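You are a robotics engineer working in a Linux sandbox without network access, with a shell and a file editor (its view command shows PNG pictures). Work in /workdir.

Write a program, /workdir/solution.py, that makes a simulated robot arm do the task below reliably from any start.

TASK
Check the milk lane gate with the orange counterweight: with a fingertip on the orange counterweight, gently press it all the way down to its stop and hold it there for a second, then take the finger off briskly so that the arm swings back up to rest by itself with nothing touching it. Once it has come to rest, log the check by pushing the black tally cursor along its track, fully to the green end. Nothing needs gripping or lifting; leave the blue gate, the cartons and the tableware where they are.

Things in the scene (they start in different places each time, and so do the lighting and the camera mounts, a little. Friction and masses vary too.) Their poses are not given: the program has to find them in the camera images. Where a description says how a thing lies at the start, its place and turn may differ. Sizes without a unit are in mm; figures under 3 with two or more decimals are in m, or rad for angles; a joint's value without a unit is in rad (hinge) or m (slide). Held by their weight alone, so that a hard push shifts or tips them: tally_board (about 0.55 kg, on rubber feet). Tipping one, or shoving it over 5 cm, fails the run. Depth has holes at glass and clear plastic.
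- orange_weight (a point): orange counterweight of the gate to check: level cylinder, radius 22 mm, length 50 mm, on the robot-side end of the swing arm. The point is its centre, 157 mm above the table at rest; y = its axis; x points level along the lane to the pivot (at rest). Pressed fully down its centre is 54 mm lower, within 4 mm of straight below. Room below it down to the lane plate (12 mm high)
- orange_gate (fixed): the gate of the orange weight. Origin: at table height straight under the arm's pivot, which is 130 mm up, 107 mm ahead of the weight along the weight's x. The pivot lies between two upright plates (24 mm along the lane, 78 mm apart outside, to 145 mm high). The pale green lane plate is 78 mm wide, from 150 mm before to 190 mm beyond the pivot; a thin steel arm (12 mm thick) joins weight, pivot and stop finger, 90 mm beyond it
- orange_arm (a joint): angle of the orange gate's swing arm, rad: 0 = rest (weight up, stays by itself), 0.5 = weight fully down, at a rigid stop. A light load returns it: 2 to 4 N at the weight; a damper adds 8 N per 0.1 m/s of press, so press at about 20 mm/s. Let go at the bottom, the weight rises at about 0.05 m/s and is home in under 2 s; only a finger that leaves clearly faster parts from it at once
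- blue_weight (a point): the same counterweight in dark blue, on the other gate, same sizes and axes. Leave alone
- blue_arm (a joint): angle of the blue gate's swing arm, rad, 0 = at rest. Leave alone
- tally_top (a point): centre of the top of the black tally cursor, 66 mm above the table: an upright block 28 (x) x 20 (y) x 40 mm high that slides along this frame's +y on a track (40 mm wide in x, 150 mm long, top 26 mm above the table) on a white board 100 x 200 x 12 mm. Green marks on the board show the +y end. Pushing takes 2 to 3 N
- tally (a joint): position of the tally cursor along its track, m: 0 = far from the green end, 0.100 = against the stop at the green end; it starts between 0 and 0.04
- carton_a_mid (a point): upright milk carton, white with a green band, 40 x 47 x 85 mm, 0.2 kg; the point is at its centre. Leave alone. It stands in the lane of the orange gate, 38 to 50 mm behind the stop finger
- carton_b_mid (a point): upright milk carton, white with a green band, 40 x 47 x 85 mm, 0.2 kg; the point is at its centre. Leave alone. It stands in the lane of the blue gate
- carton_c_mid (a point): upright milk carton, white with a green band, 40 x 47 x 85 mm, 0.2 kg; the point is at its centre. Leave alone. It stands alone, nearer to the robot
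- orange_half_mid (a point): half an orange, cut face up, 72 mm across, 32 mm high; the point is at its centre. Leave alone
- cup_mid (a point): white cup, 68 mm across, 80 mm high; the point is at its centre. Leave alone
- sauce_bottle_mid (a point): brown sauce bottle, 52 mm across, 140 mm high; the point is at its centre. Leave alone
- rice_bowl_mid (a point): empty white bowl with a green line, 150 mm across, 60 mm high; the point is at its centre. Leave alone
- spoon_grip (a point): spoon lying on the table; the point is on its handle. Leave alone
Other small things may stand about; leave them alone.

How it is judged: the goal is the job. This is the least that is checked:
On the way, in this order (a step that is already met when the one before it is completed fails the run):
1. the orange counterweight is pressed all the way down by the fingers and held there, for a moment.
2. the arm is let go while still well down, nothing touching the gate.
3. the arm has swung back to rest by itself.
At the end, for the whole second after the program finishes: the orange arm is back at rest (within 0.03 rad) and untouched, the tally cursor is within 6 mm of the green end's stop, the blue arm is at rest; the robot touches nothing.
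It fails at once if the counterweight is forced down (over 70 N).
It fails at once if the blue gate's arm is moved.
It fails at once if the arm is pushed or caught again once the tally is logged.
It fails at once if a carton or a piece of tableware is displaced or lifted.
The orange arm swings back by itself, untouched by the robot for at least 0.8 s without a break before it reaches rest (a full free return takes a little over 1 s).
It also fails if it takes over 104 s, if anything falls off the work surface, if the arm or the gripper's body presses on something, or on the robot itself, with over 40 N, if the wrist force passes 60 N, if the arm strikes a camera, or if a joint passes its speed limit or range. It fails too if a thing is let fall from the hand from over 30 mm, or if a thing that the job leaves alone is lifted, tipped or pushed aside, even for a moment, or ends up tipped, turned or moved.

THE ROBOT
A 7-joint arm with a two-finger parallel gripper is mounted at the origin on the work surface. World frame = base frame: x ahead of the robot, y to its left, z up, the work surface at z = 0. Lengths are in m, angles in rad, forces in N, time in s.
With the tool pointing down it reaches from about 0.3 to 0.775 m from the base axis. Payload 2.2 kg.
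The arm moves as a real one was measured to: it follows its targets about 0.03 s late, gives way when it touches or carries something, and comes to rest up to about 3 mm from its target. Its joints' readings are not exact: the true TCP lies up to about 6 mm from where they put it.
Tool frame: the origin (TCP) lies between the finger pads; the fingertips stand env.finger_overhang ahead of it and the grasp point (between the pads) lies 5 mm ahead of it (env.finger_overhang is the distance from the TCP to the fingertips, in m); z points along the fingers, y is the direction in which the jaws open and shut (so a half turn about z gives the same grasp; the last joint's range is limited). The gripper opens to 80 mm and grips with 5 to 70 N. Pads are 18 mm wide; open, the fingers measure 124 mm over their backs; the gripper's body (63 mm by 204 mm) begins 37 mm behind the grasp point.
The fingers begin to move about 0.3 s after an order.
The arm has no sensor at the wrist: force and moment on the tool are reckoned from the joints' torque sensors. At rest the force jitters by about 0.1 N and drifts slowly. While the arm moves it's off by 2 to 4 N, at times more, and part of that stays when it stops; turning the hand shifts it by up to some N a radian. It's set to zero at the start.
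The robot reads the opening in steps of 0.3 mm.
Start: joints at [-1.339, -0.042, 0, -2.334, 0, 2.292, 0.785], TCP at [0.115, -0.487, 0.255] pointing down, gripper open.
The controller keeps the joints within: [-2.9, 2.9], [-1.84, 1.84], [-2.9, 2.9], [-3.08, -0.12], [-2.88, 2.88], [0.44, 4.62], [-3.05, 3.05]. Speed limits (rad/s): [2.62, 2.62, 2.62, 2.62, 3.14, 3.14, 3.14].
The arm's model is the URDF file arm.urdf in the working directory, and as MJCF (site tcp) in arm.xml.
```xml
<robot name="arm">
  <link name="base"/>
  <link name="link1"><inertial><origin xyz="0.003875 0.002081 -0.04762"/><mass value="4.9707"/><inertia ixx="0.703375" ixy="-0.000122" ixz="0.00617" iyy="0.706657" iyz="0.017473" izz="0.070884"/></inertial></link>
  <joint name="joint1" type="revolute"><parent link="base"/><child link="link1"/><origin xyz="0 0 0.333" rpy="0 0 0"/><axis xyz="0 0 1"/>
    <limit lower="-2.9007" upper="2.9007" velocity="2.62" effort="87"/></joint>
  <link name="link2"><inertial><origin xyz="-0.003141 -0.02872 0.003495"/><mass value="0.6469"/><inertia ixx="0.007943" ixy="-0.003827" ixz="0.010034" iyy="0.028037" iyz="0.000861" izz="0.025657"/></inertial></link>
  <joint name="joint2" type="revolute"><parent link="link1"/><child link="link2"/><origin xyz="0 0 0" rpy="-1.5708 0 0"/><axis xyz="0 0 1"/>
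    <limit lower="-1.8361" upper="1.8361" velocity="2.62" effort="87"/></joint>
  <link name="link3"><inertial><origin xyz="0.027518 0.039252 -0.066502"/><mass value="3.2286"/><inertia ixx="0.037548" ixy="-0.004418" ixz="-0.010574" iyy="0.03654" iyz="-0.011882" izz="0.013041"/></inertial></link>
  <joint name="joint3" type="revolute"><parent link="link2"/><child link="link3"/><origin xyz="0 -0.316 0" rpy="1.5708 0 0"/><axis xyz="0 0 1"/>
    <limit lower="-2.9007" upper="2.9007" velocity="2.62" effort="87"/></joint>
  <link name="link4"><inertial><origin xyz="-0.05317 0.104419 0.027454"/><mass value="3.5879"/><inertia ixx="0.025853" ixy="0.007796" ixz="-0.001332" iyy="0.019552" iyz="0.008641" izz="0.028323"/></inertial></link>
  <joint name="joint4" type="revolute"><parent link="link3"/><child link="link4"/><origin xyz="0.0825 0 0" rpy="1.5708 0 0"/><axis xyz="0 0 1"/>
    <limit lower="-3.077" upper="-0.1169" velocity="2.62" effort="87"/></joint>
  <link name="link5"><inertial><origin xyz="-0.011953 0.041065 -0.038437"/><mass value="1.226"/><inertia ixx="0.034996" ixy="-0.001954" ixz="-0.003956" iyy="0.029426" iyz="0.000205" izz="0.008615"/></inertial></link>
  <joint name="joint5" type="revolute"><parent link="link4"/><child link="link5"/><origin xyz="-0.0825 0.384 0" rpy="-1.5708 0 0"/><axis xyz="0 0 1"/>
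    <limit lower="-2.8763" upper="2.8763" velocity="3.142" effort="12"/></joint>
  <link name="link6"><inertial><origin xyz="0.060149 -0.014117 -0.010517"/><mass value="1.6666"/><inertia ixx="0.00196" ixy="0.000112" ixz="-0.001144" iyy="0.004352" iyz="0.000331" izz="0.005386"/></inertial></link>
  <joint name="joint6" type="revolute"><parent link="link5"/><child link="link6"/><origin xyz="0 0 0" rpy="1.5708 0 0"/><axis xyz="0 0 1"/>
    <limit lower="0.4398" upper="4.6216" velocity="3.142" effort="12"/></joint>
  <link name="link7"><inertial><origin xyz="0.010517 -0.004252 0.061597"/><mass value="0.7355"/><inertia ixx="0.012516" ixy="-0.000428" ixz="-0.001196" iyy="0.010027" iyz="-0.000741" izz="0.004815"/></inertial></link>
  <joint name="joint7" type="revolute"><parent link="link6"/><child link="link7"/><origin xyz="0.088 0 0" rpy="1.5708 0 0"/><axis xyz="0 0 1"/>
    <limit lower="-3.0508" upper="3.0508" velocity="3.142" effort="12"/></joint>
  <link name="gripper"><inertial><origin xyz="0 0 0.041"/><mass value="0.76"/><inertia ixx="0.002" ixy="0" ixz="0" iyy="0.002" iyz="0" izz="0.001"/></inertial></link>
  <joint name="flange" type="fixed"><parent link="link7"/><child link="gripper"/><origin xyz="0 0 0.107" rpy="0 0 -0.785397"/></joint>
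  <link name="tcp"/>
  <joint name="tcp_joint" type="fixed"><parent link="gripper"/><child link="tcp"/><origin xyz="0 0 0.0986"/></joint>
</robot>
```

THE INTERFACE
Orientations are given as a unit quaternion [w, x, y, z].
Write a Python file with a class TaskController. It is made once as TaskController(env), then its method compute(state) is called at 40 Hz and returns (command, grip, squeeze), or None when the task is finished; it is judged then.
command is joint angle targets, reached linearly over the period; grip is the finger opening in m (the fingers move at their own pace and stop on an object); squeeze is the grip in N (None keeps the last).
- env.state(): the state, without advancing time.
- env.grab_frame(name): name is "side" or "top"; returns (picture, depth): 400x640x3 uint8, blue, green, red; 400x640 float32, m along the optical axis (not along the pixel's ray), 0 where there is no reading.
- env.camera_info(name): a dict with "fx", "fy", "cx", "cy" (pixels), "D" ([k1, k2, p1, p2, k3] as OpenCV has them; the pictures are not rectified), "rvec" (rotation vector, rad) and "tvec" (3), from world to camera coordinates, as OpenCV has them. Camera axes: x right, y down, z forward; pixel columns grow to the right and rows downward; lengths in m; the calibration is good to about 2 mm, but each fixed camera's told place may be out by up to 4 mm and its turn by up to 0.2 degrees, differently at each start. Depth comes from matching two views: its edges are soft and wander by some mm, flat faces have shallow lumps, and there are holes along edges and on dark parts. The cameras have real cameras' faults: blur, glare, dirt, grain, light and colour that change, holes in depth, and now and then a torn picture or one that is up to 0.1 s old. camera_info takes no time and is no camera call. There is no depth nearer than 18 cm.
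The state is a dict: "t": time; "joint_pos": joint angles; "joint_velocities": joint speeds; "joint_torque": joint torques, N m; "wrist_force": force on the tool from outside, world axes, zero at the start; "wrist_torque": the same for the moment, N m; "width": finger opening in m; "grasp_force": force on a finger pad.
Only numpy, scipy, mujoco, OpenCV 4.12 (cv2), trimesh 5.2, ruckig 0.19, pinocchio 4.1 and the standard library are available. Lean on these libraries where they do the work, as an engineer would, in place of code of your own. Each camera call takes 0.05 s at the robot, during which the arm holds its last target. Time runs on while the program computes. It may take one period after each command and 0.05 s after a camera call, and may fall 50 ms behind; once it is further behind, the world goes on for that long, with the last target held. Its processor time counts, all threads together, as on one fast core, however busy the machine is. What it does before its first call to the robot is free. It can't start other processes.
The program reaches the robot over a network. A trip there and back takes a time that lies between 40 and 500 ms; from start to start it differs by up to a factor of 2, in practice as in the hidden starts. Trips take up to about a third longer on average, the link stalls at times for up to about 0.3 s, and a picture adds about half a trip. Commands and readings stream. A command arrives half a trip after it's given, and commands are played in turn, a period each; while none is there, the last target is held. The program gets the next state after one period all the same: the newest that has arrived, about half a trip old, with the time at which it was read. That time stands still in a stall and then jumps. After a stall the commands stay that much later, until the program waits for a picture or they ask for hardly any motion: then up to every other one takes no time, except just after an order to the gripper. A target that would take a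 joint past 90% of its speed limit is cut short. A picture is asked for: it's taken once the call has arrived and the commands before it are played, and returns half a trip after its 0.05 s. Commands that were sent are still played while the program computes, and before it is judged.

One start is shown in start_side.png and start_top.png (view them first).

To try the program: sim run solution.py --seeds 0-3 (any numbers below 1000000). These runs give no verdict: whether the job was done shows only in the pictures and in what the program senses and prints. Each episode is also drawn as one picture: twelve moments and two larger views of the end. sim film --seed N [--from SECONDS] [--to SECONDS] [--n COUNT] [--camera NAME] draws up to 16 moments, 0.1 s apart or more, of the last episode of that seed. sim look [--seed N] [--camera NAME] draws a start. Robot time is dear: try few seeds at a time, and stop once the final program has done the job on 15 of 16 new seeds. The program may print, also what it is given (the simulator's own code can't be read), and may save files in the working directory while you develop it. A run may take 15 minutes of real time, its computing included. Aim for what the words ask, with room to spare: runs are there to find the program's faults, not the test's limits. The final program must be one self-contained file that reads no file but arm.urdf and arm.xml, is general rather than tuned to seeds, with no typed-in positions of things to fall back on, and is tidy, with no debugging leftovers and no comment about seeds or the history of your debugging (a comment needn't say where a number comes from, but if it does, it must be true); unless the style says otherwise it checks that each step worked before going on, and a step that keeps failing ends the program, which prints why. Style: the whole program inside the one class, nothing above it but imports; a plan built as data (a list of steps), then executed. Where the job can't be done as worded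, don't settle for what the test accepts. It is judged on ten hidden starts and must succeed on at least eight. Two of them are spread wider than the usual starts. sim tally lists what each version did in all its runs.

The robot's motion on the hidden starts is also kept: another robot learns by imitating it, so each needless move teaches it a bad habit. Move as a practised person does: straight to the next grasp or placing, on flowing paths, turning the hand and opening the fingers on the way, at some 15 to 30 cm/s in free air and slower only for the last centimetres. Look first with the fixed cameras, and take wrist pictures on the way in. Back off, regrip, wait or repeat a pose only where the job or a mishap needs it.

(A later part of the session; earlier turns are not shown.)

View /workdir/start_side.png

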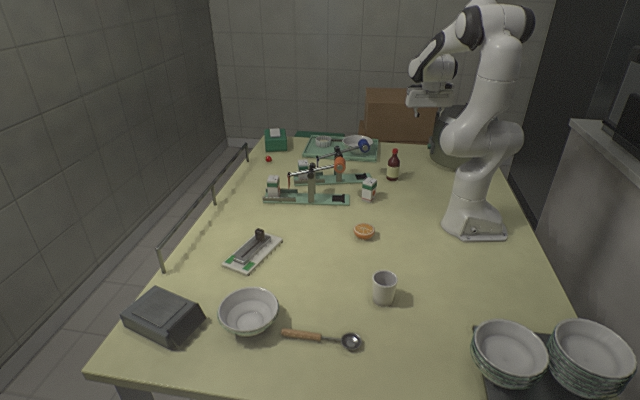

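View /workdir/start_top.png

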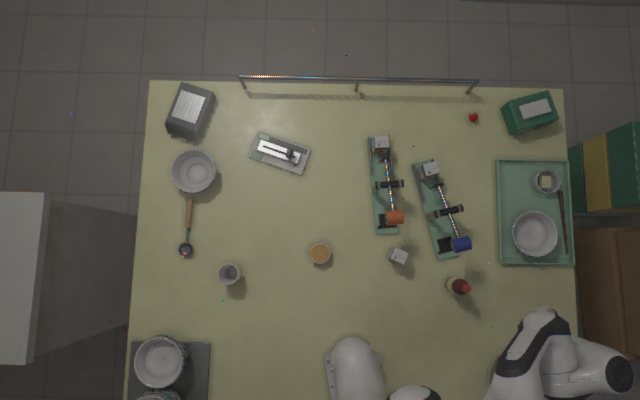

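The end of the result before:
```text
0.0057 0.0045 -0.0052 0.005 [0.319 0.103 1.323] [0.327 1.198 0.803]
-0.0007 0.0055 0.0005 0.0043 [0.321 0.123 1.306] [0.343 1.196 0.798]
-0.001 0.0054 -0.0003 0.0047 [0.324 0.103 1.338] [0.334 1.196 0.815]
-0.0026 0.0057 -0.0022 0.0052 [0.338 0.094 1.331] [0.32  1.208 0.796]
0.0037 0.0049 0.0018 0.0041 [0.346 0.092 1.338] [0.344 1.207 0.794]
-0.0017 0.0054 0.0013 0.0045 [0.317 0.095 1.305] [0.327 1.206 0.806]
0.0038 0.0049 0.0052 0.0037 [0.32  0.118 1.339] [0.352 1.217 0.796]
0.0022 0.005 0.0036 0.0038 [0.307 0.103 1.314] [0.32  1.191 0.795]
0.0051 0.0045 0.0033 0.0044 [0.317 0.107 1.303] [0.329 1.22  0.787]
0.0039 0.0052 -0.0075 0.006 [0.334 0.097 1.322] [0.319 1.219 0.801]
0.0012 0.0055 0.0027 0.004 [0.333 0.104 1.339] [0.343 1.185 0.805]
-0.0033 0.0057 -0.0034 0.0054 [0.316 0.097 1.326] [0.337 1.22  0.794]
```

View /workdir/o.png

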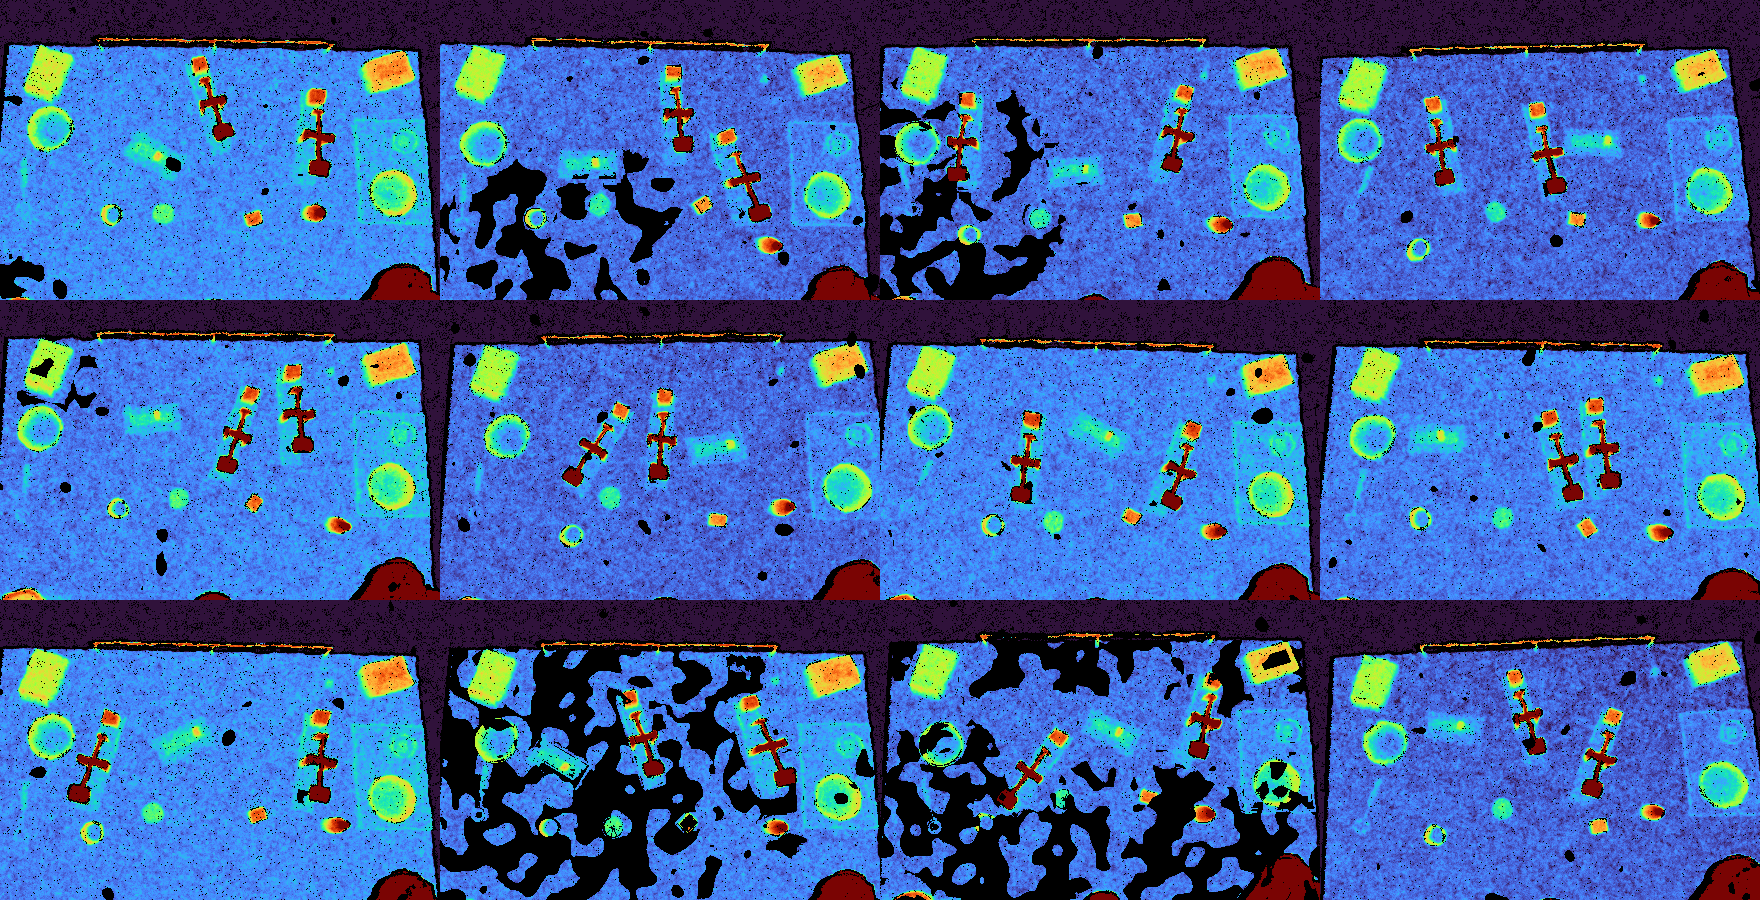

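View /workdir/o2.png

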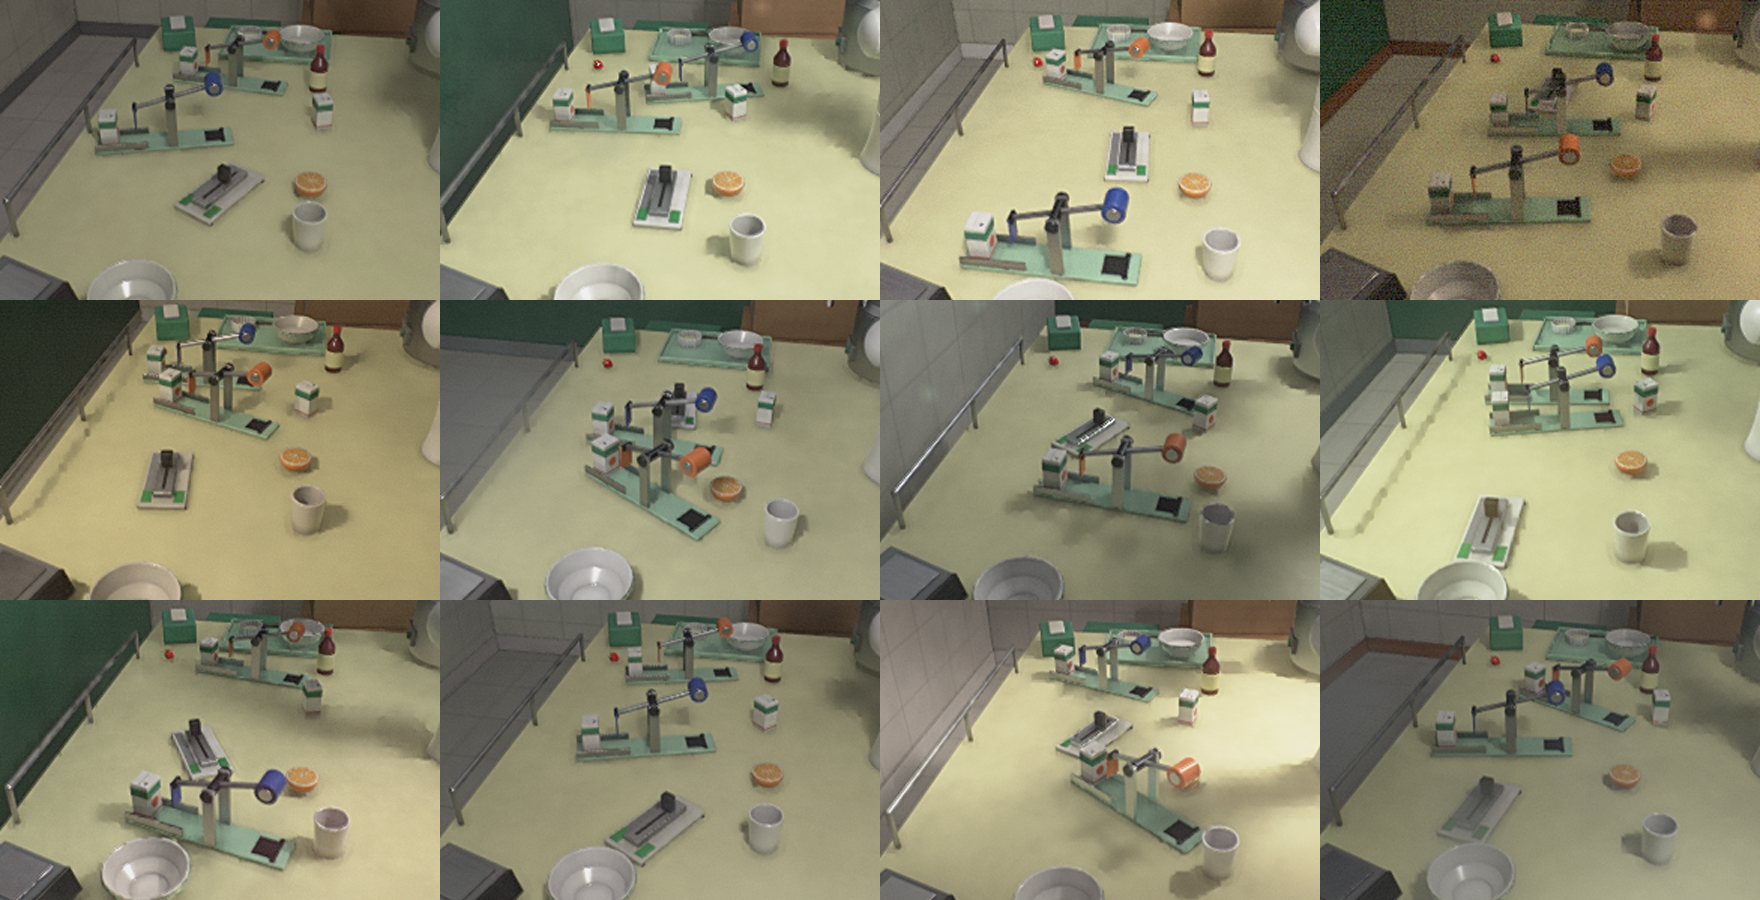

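```bash
cd /workdir; cat > v2.py <<'E'
import pickle,glob,cv2,numpy as np
fs=sorted(glob.glob('data/*.pkl'))
c=[(155,157),(587-440,163),(1076-880,171),(1592-1320,143),(152,120),(717-440,147),(1099-880,136),(1437-1320,139),(183,140),(558-440,162),(1112-880,131),(1453-1320,128)]
ims=[]
for f,(u,v) in zip(fs,c):
    d=pickle.load(open(f,'rb')); a=np.mean([x[0] for x in d['top']],0)
    a=a[40+v-30:40+v+30,140+u-44:140+u+44]; a=np.clip(a*200/np.percentile(a,95),0,255).astype('u1')
    ims.append(cv2.resize(a,None,fx=5,fy=5,interpolation=cv2.INTER_CUBIC))
cv2.imwrite('o.png',np.vstack([np.hstack(ims[i:i+4]) for i in range(0,12,4)]))
ims=[]
for i,(u,v) in [(1,(662-440,196)),(7,(1492-1320,230)),(4,(165,178)),(9,(655-440,227)),(0,(220,195)),(11,(1478-1320,210))]:
    d=pickle.load(open(fs[i],'rb')); a=np.mean([x[0] for x in d['side']],0)
    u=int(u/1.5+160);v=int(v/1.5+120)
    a=a[v-32:v+32,u-36:u+36]; a=np.clip(a*220/np.percentile(a,95),0,255).astype('u1')
    ims.append(cv2.resize(a,None,fx=8,fy=8,interpolation=cv2.INTER_CUBIC))
cv2.imwrite('o2.png',np.vstack([np.hstack(ims[i:i+3]) for i in range(0,6,3)]))
E
python3 v2.py
```

View /workdir/o.png

View /workdir/o2.png

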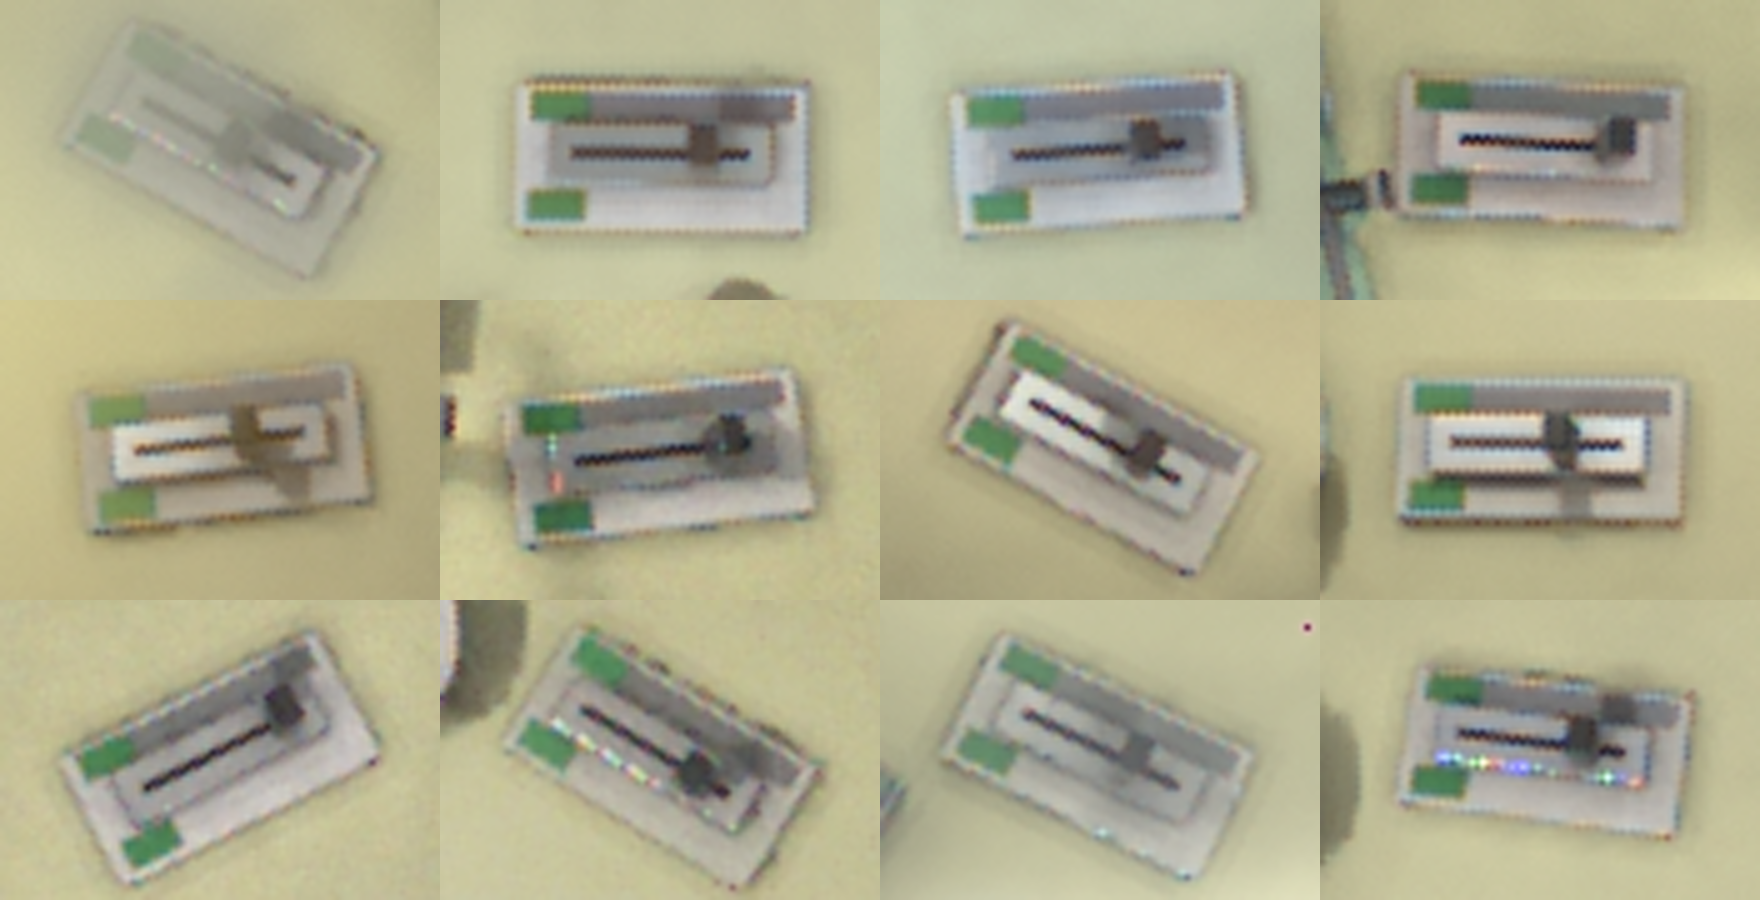

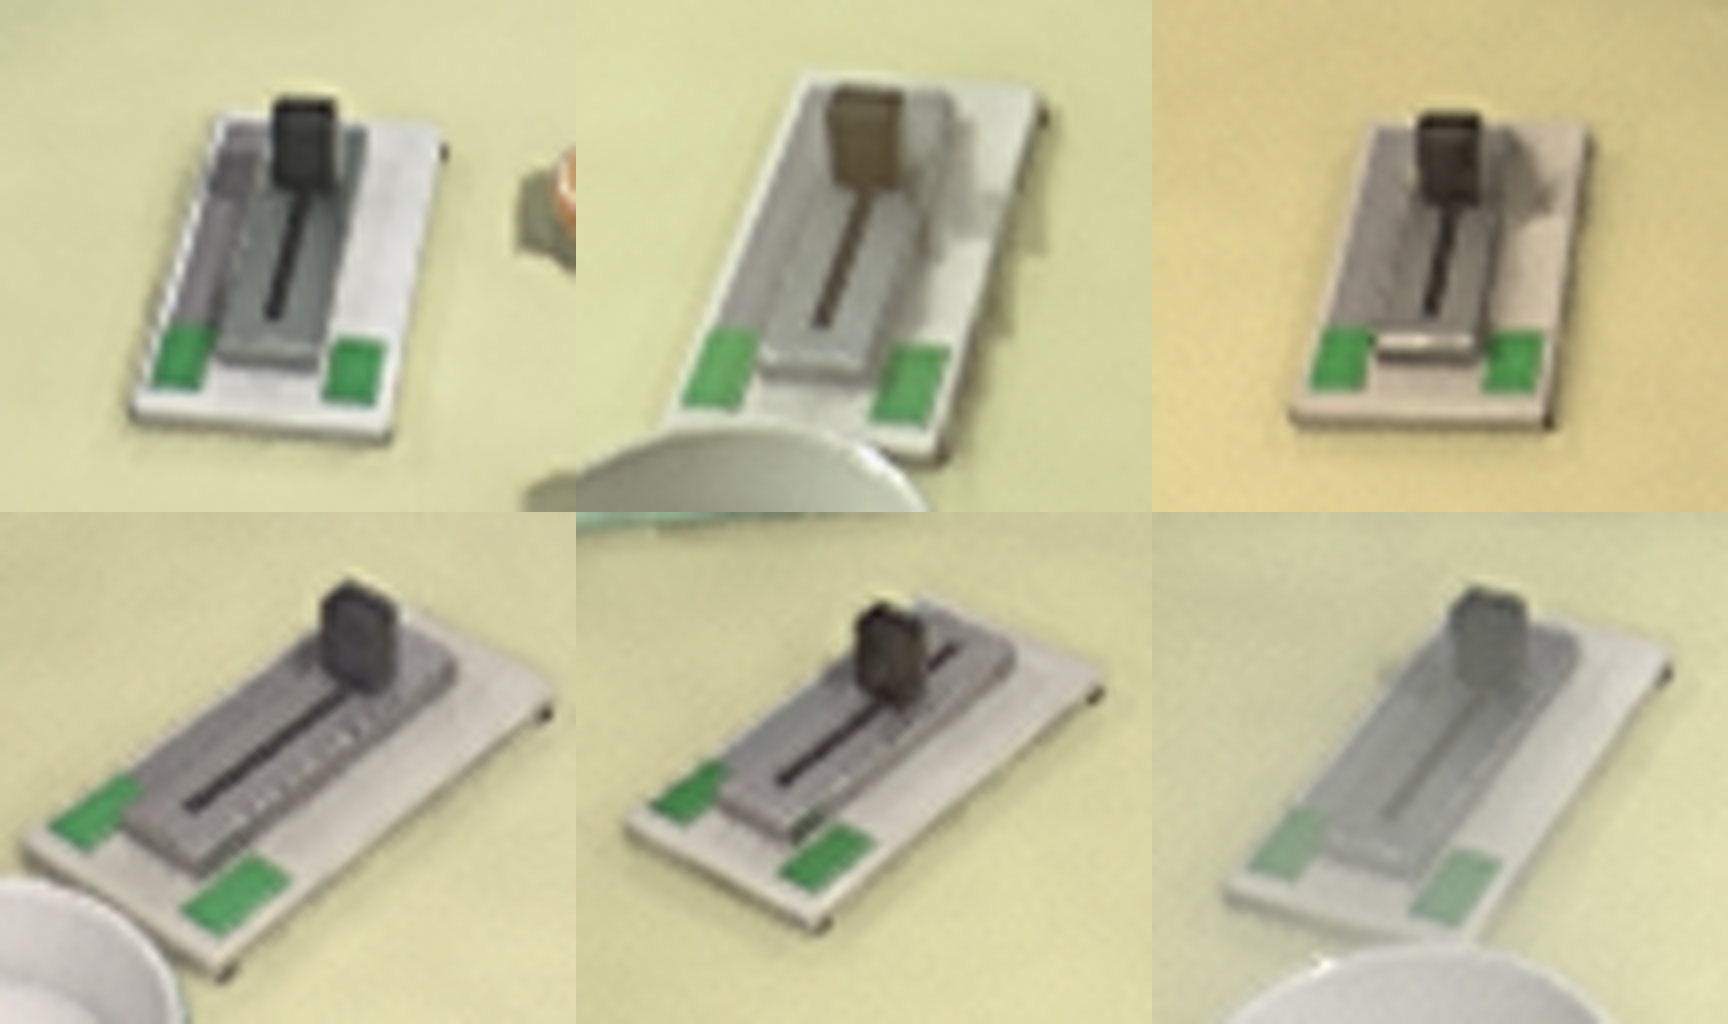

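```bash
cd /workdir; cat > perc.py <<'E'
import cv2
import numpy as np
from scipy import ndimage, optimize


class TaskController:
    # Gate, in a frame at table height under the weight, x towards the pivot.
    WEIGHT_Z, WEIGHT_R, WEIGHT_LEN, STROKE = 0.157, 0.022, 0.050, 0.054
    PIVOT_X, PIVOT_Z, STOP_FINGER = 0.107, 0.130, 0.090
    # Tally, in a frame at table height under the board's centre, y towards the green end.
    BOARD_Z, TRACK_Z, CURSOR_Z, TRAVEL = 0.012, 0.026, 0.066, 0.100
    CURSOR_HALF = (0.014, 0.010)
    # Part of the table that is searched: x from, x to, y from, y to.
    AREA = (0.22, 0.90, -0.50, 0.62)

    # ------------------------------------------------------------------ geometry

    @staticmethod
    def place(points, pose):
        """Points of a frame at pose (x, y, yaw) in world coordinates."""
        c, s = np.cos(pose[2]), np.sin(pose[2])
        return np.asarray(points) @ np.array([[c, s, 0], [-s, c, 0], [0, 0, 1]]) + [pose[0], pose[1], 0]

    @staticmethod
    def grid(xs, ys, zs):
        return np.stack(np.meshgrid(xs, ys, zs, indexing="ij"), -1).reshape(-1, 3)

    # ------------------------------------------------------------------ cameras

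    def load_camera(self, name):
        info = self.env.camera_info(name)
        K = np.array([[info["fx"], 0, info["cx"]], [0, info["fy"], info["cy"]], [0, 0, 1]])
        D, t = np.asarray(info["D"], float), np.asarray(info["tvec"], float)
        R = cv2.Rodrigues(np.asarray(info["rvec"], float))[0]
        pixels = np.mgrid[:400, :640][::-1].reshape(2, -1).T.astype(np.float32)
        rays = cv2.undistortPoints(pixels[:, None], K, D).reshape(400, 640, 2)
        return dict(name=name, K=K, D=D, R=R, t=t, origin=-R.T @ t,
                    rays=np.dstack([rays, np.ones((400, 640))]) @ R)

    def take_view(self, name):
        """A picture, its colours with the table's as reference, and its levelled point cloud."""
        camera = self.cameras[name]
        picture, depth = self.env.grab_frame(name)
        cloud = camera["origin"] + camera["rays"] * depth[..., None]
        cloud[depth <= 0] = np.nan
        points = cloud[::3, ::3].reshape(-1, 3)
        points = points[self.in_area(points) & (np.abs(points[:, 2]) < 0.025)]
        basis = np.c_[points[:, :2], np.ones(len(points))]
        keep = np.ones(len(points), bool)
        for limit in (0.012, 0.008, 0.006):
            plane = np.linalg.lstsq(basis[keep], points[keep, 2], rcond=None)[0]
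            keep = np.abs(basis @ plane - points[:, 2]) < limit
        cloud[..., 2] -= cloud[..., :2] @ plane[:2] + plane[2]
        blue, green, red = cv2.split(np.log(cv2.GaussianBlur(picture.astype(np.float32), (0, 0), 0.7) + 8))
        colour = np.dstack([(blue + green + red) / 3, red - green, blue - (red + green) / 2])
        view = dict(camera, cloud=cloud, colour=colour)
        colour -= np.median(self.sample(view, colour, points[keep]), axis=0)
        return view

    def in_area(self, points):
        x, y = points[..., 0], points[..., 1]
        return (x > self.AREA[0]) & (x < self.AREA[1]) & (y > self.AREA[2]) & (y < self.AREA[3])

    @staticmethod
    def project(view, points):
        local = points @ view["R"].T + view["t"]
        flat = local[..., :2] / local[..., 2:]
        r2 = np.sum(flat ** 2, -1, keepdims=True)
        k1, k2, _, _, k3 = view["D"]
        flat = flat * (1 + r2 * (k1 + r2 * (k2 + r2 * k3)))
        return flat * np.diag(view["K"])[:2] + view["K"][:2, 2]

    def sample(self, view, image, points, mode=cv2.INTER_LINEAR):
        """Values of an image where world points (a list or a 2-D array of them) appear."""
        pixels = self.project(view, points).astype(np.float32)
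        values = cv2.remap(image, np.atleast_3d(pixels.T).T.reshape(-1, points.shape[-2], 2), None, mode,
                           borderMode=cv2.BORDER_REPLICATE)
        return values.reshape(points.shape[:-1] + image.shape[2:])

    def heights(self, view, points):
        return self.sample(view, view["cloud"][..., 2].astype(np.float32), points, cv2.INTER_NEAREST)

    # ------------------------------------------------------------------ gates

    @staticmethod
    def tint(view, colour):
        """How strongly each pixel has the colour of a counterweight."""
        redness, blueness = view["colour"][..., 1], view["colour"][..., 2]
        return redness - np.maximum(blueness - 0.15, 0) if colour == "orange" else blueness - 0.45

    def weight_blobs(self, view, colour):
        """Pixel masks of the patches that have a weight's colour, each cut at half its own strength."""
        tint = self.tint(view, colour)
        labels, count = ndimage.label(ndimage.binary_opening(tint > 0.12, np.ones((3, 3))))
        for index in np.flatnonzero(np.bincount(labels.ravel())[1:] >= 30) + 1:
            mask = labels == index
            if mask.sum() < 1500:
                yield mask & (tint > 0.45 * np.percentile(tint[mask], 85))

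    @staticmethod
    def blob_ray(view, mask):
        hull = cv2.convexHull(cv2.findNonZero(mask.astype(np.uint8)))
        return view["rays"][cv2.fillConvexPoly(np.zeros(mask.shape, np.uint8), hull, 1) > 0].mean(0)

    def gate_score(self, view, poses):
        """Agreement, 0 to 1, of the depth picture with a gate at each of the poses."""
        slope = (self.PIVOT_Z - self.WEIGHT_Z) / self.PIVOT_X
        arm = self.grid(np.linspace(0.03, 0.19, 33), [0], [0])
        arm[:, 2] = self.WEIGHT_Z + 0.004 + slope * arm[:, 0]
        parts = [self.grid([-0.008, 0, 0.008], np.linspace(-0.016, 0.016, 5), [self.WEIGHT_Z + 0.018]), arm,
                 self.grid([self.PIVOT_X - 0.005, self.PIVOT_X + 0.005], np.linspace(-0.035, 0.035, 15), [0.14])]
        score = 0
        for part in parts:
            points = np.array([self.place(part, pose) for pose in poses])
            match = np.exp(-((self.heights(view, points) - points[..., 2]) / 0.025) ** 2)
            score = score + np.nan_to_num(match, nan=0.35).mean(1) / len(parts)
        return score

    def find_gate(self, view, colour):
        """Pose (weight's x, y, lane's yaw) of the gate with this weight, and the fit's score."""
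        best = (None, 0.0)
        for mask in self.weight_blobs(view, colour):
            ray = self.blob_ray(view, mask)
            centre = view["origin"] + ray * (self.WEIGHT_Z - view["origin"][2]) / ray[2]
            if not self.in_area(centre):
                continue
            poses = [(centre[0], centre[1], yaw) for yaw in np.radians(np.arange(-90, 90, 1.5))]
            scores = ndimage.gaussian_filter1d(self.gate_score(view, poses), 1.0)
            if scores.max() > best[1]:
                best = (np.array(poses[scores.argmax()]), scores.max())
        return best

    # ------------------------------------------------------------------ tally

    def board_model(self, step):
        """Points over the board and its margin, labelled table, white, green, grey or slot."""
        points = self.grid(np.arange(-0.066, 0.066, step) + step / 2, np.arange(-0.114, 0.114, step) + step / 2, [0])
        x, y = points[:, 0], points[:, 1]
        labels = np.zeros(len(points), int)
        beside = np.abs(np.abs(x) - 0.035) < 0.010
        for label, z, inside in [
                (1, self.BOARD_Z, (np.abs(x) < 0.05) & (np.abs(y) < 0.10)),
                (2, self.BOARD_Z, beside & (np.abs(y - 0.07) < 0.02)),
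                (3, self.BOARD_Z, beside & (x > 0) & (np.abs(y + 0.02) < 0.07)),
                (4, self.TRACK_Z, (np.abs(x) < 0.02) & (np.abs(y) < 0.075)),
                (5, self.TRACK_Z, (np.abs(x) < 0.004) & (np.abs(y) < 0.06))]:
            labels[inside], points[inside, 2] = label, z
        points[labels == 0, 2] = self.BOARD_Z / 2
        return points, labels

    def board_guesses(self, view, count=4):
        """Likeliest board poses: its colour pattern matched against an overhead map of the table."""
        step, half = 0.005, 24
        xs, ys = np.arange(*self.AREA[:2], step), np.arange(*self.AREA[2:], step)
        table = self.grid(xs, ys, [self.BOARD_Z]).reshape(len(xs), len(ys), 3)
        chroma = np.clip(self.sample(view, view["colour"], table)[..., 1:], -0.3, 0.4)
        span = np.arange(-half, half + 1) * step
        patch = self.grid(span, span, [0])
        scores, yaws = [], np.radians(np.arange(0, 360, 10))
        for yaw in yaws:
            x, y, _ = self.place(patch, (0, 0, -yaw)).T.reshape(3, len(span), len(span))
            board = (np.abs(x) < 0.05) & (np.abs(y) < 0.10)
            green = (np.abs(np.abs(x) - 0.035) < 0.010) & (np.abs(y - 0.07) < 0.02)
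            template = np.dstack([-0.3 * green, 0.25 * (board & ~green)]).astype(np.float32)
            scores.append(cv2.matchTemplate(chroma, template, cv2.TM_CCOEFF_NORMED))
        best, turn = np.max(scores, 0), np.argmax(scores, 0)
        for _ in range(count):
            i, j = np.unravel_index(best.argmax(), best.shape)
            yield np.array([xs[i + half], ys[j + half], yaws[turn[i, j]]])
            best[max(i - 12, 0):i + 13, max(j - 12, 0):j + 13] = -1

    def board_score(self, view, pose, model):
        """Share of the colour variation around the pose that the board's regions explain."""
        points, labels = model
        values = self.sample(view, view["colour"], self.place(points, pose))
        counts = np.bincount(labels)
        shares = []
        for channel in values.T:
            means = np.bincount(labels, channel - channel.mean()) / counts
            shares.append(counts @ means ** 2 / (len(labels) * (channel.var() + 1e-4)))
        return np.dot(shares, (0.2, 0.4, 0.4))

    def refine_board(self, view, pose):
        model = self.board_model(0.004)
        simplex = pose + np.vstack([np.zeros(3), np.diag([0.005, 0.005, 0.07])])
        fit = optimize.minimize(lambda p: -self.board_score(view, p, model), pose, method="Nelder-Mead",
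                                options=dict(initial_simplex=simplex, xatol=1e-3, fatol=1e-3, maxfev=120))
        return fit.x, -fit.fun

    def find_cursor(self, view, board):
        """The cursor's place along the track, and how much darker than the track it is there."""
        places = np.arange(-0.006, self.TRAVEL + 0.007, 0.001)
        corners = self.grid(np.array([-1, 1]) * self.CURSOR_HALF[0], np.array([-1, 1]) * self.CURSOR_HALF[1],
                            [self.TRACK_Z, self.CURSOR_Z])
        outlines = [self.project(view, self.place(corners + [0, s - self.TRAVEL / 2, 0], board)) for s in places]
        zoom, low = 4, np.floor(np.min(outlines, (0, 1))) - 4
        size = tuple(((np.max(outlines, (0, 1)) + 4 - low) * zoom).astype(int))
        shade = cv2.warpAffine(view["colour"][..., 0].copy(), np.c_[np.eye(2) * zoom, -low * zoom], size)
        shade = cv2.morphologyEx(shade, cv2.MORPH_CLOSE, cv2.getStructuringElement(cv2.MORPH_ELLIPSE, (15, 15)))
        contrast = []
        for outline in outlines:
            hull = cv2.convexHull(np.round((outline - low) * zoom).astype(np.int32))
            inside = cv2.fillConvexPoly(np.zeros(shade.shape, np.uint8), hull, 1)
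            around = cv2.dilate(inside, np.ones((17, 17), np.uint8)) - inside
            contrast.append(cv2.mean(shade, around)[0] - cv2.mean(shade, inside)[0])
        contrast = ndimage.gaussian_filter1d(contrast, 1.0)
        return places[contrast.argmax()], contrast.max()
E
cat > tp.py <<'E'
import pickle,glob,cv2,numpy as np,time,sys
from perc import TaskController as T
class Env:
    def __init__(s,d): s.d=d; s.i=0
    def camera_info(s,n): return s.d[n+'_info']
    def grab_frame(s,n): return s.d[n][s.i]
np.set_printoptions(precision=4,suppress=True,linewidth=200)
for f in sorted(glob.glob('data/*.pkl')):
    d=pickle.load(open(f,'rb')); c=T(); c.env=Env(d); c.cameras={n:c.load_camera(n) for n in('top','side')}
    print(f)
    for i in range(2):
        c.env.i=i; t=time.process_time()
        v=c.take_view('top'); w=c.take_view('side')
        o=c.find_gate(v,'orange'); b=c.find_gate(v,'blue')
        fits=sorted([c.refine_board(v,g) for g in c.board_guesses(v)],key=lambda x:-x[1])
        B=fits[0][0]; s=c.find_cursor(v,B); Bs=c.refine_board(w,B); s2=c.find_cursor(w,Bs[0])
        print(' O',o[0],'%.2f'%o[1],'B %.2f'%b[1],'T',B,'%.2f %.2f'%(fits[0][1],fits[1][1]),'s %.3f %.2f'%s,'| side',Bs[0]-B,'%.2f'%Bs[1],'s %.3f %.2f'%s2,'t%.2f'%(time.process_time()-t))
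E
python3 tp.py
```

```text
data/d000_937.pkl
 O [ 0.4847 -0.312  -0.1047] 0.83 B 0.82 T [0.5391 0.2029 5.7875] 0.52 0.37 s 0.035 0.07 | side [-0.0008  0.0039  0.0097] 0.68 s 0.036 0.52 t0.84
 O [ 0.4848 -0.3121 -0.1047] 0.69 B 0.80 T [0.5391 0.2027 5.7872] 0.52 0.37 s 0.035 0.07 | side [-0.0009  0.0041  0.007 ] 0.68 s 0.036 0.52 t0.89
data/d001_938.pkl
 O [ 0.5533 -0.0815  0.0262] 0.84 B 0.84 T [0.5147 0.2128 0.0107] 0.62 0.31 s 0.020 0.23 | side [ 0.0014 -0.0043 -0.0045] 0.74 s 0.024 0.56 t0.81
 O [ 0.5523 -0.0816  0.    ] 0.83 B 0.80 T [0.5149 0.2127 0.0125] 0.62 0.34 s 0.020 0.23 | side [ 0.0013 -0.0042 -0.005 ] 0.75 s 0.024 0.55 t0.79
data/d002_1572.pkl
 O [ 0.4833 -0.2409 -0.288 ] 0.88 B 0.00 T [0.4806 0.0508 0.0487] 0.66 0.39 s 0.018 0.27 | side [ 0.0036 -0.0006  0.0288] 0.74 s 0.025 0.60 t0.78
 O [ 0.4833 -0.2409 -0.288 ] 0.85 B 0.00 T [0.4807 0.0511 0.0507] 0.66 0.39 s 0.018 0.27 | side [ 0.0035 -0.001   0.0255] 0.74 s 0.024 0.61 t0.76
data/d003_1569.pkl
 O [0.4699 0.2705 0.2094] 0.85 B 0.78 T [ 0.5983 -0.2185 -0.0878] 0.60 0.34 s 0.008 0.31 | side [ 0.0015  0.0006 -0.0133] 0.37 s 0.012 0.38 t0.83
 O [0.47   0.2704 0.2094] 0.84 B 0.66 T [ 0.5984 -0.2185 -0.086 ] 0.60 0.34 s 0.008 0.32 | side [0.0019 0.0014 0.0055] 0.35 s 0.011 0.36 t0.77
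data/d004_1570.pkl
 O [ 0.4685 -0.0339 -0.3403] 0.83 B 0.77 T [0.6463 0.2115 0.124 ] 0.48 0.20 s 0.029 0.21 | side [0.003  0.0006 0.0051] 0.75 s 0.033 0.51 t0.78
 O [ 0.4687 -0.0342 -0.3403] 0.87 B 0.73 T [0.6464 0.2113 0.1255] 0.47 0.20 s 0.029 0.21 | side [0.0031 0.0008 0.0027] 0.75 s 0.034 0.52 t0.77
data/d005_1571.pkl
 O [ 0.4467  0.2784 -0.5498] 0.82 B 0.76 T [ 0.5582 -0.1852  0.1013] 0.65 0.39 s 0.012 0.26 | side [0.0161 0.0141 0.2379] 0.32 s 0.107 0.09 t0.79
 O [ 0.4467  0.2781 -0.5498] 0.84 B 0.80 T [ 0.5581 -0.1854  0.1011] 0.66 0.39 s 0.012 0.24 | side [0.0161 0.0145 0.2406] 0.32 s 0.107 0.09 t0.79
data/d006_2791.pkl
 O [ 0.3917  0.235  -0.0785] 0.83 B 0.72 T [ 0.618  -0.0191  5.7989] 0.69 0.31 s 0.021 0.32 | side [ 0.001  -0.0086  0.0136] 0.49 s 0.020 0.62 t0.88
 O [ 0.3917  0.2348 -0.0785] 0.79 B 0.75 T [ 0.618  -0.019   5.7991] 0.69 0.31 s 0.021 0.33 | side [ 0.0009 -0.0089  0.0135] 0.49 s 0.022 0.62 t0.78
data/d007_2788.pkl
 O [ 0.4513 -0.2053  0.1047] 0.82 B 0.77 T [0.6033 0.356  0.0337] 0.61 0.61 s 0.029 0.36 | side [ 0.003   0.0002 -0.0082] 0.56 s 0.033 0.41 t0.79
 O [ 0.4513 -0.2053  0.1047] 0.82 B 0.74 T [0.6033 0.3559 0.0345] 0.61 0.34 s 0.029 0.35 | side [ 0.0028  0.0003 -0.0099] 0.56 s 0.033 0.42 t0.76
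data/d008_2785.pkl
 O [ 0.4227 -0.3173 -0.1571] 0.78 B 0.84 T [0.61   0.0965 0.4969] 0.72 0.41 s 0.003 0.33 | side [ 0.001  -0.0021  0.0002] 0.64 s 0.006 0.55 t0.83
 O [ 0.423  -0.3171 -0.1047] 0.73 B 0.86 T [0.6096 0.0966 0.4906] 0.71 0.41 s 0.002 0.32 | side [ 0.0012 -0.0023  0.0045] 0.63 s 0.007 0.56 t0.80
data/d009_2794.pkl
 O [ 0.4747 -0.375   0.288 ] 0.80 B 0.79 T [0.529  0.344  5.7621] 0.68 0.36 s 0.011 0.33 | side [-0.005   0.0068  0.0051] 0.68 s 0.016 0.48 t0.85
 O [ 0.4737 -0.3726  0.2618] 0.85 B 0.74 T [0.5295 0.344  5.7679] 0.67 0.36 s 0.011 0.33 | side [-0.0053  0.0069 -0.0006] 0.68 s 0.016 0.48 t0.79
data/d010_4004.pkl
 O [ 0.363   0.2935 -0.6545] 0.77 B 0.00 T [ 0.5999 -0.0456  5.7976] 0.72 0.43 s 0.028 0.15 | side [0.0141 0.0001 0.0004] 0.37 s 0.028 0.50 t0.78
 O [ 0.363   0.2935 -0.6545] 0.76 B 0.00 T [ 0.5999 -0.0457  5.7994] 0.72 0.31 s 0.028 0.14 | side [0.0144 0.0003 0.0007] 0.37 s 0.027 0.49 t0.76
data/d011_4001.pkl
 O [ 0.4084 -0.1354 -0.3927] 0.86 B 0.76 T [0.6521 0.3037 6.1311] 0.61 0.38 s 0.017 0.32 | side [ 0.0048  0.0011 -0.0214] 0.61 s 0.021 0.27 t0.76
 O [ 0.4089 -0.1359 -0.3927] 0.84 B 0.83 T [0.6518 0.3034 6.1243] 0.61 0.37 s 0.017 0.32 | side [ 0.0051  0.002  -0.0136] 0.62 s 0.021 0.27 t0.76
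data/d012_4007.pkl
 O [ 0.5497 -0.1327 -0.288 ] 0.82 B 0.66 T [0.6504 0.3307 6.2058] 0.63 0.38 s 0.031 0.32 | side [ 0.0037 -0.0062  0.0097] 0.47 s 0.034 0.75 t0.80
 O [ 0.5491 -0.1328 -0.288 ] 0.80 B 0.77 T [0.6504 0.3308 6.2055] 0.63 0.38 s 0.030 0.32 | side [ 0.0036 -0.0065  0.0089] 0.48 s 0.034 0.75 t0.77
data/d013_4010.pkl
 O [ 0.503  -0.1935 -0.288 ] 0.83 B 0.81 T [0.6111 0.3111 6.0726] 0.61 0.40 s 0.022 0.29 | side [-0.0065 -0.0057  0.0079] 0.53 s 0.027 0.49 t0.79
 O [ 0.5033 -0.1935 -0.288 ] 0.85 B 0.79 T [0.6109 0.3109 6.0755] 0.62 0.35 s 0.022 0.29 | side [-0.0061 -0.0055  0.0053] 0.53 s 0.026 0.50 t0.76
```

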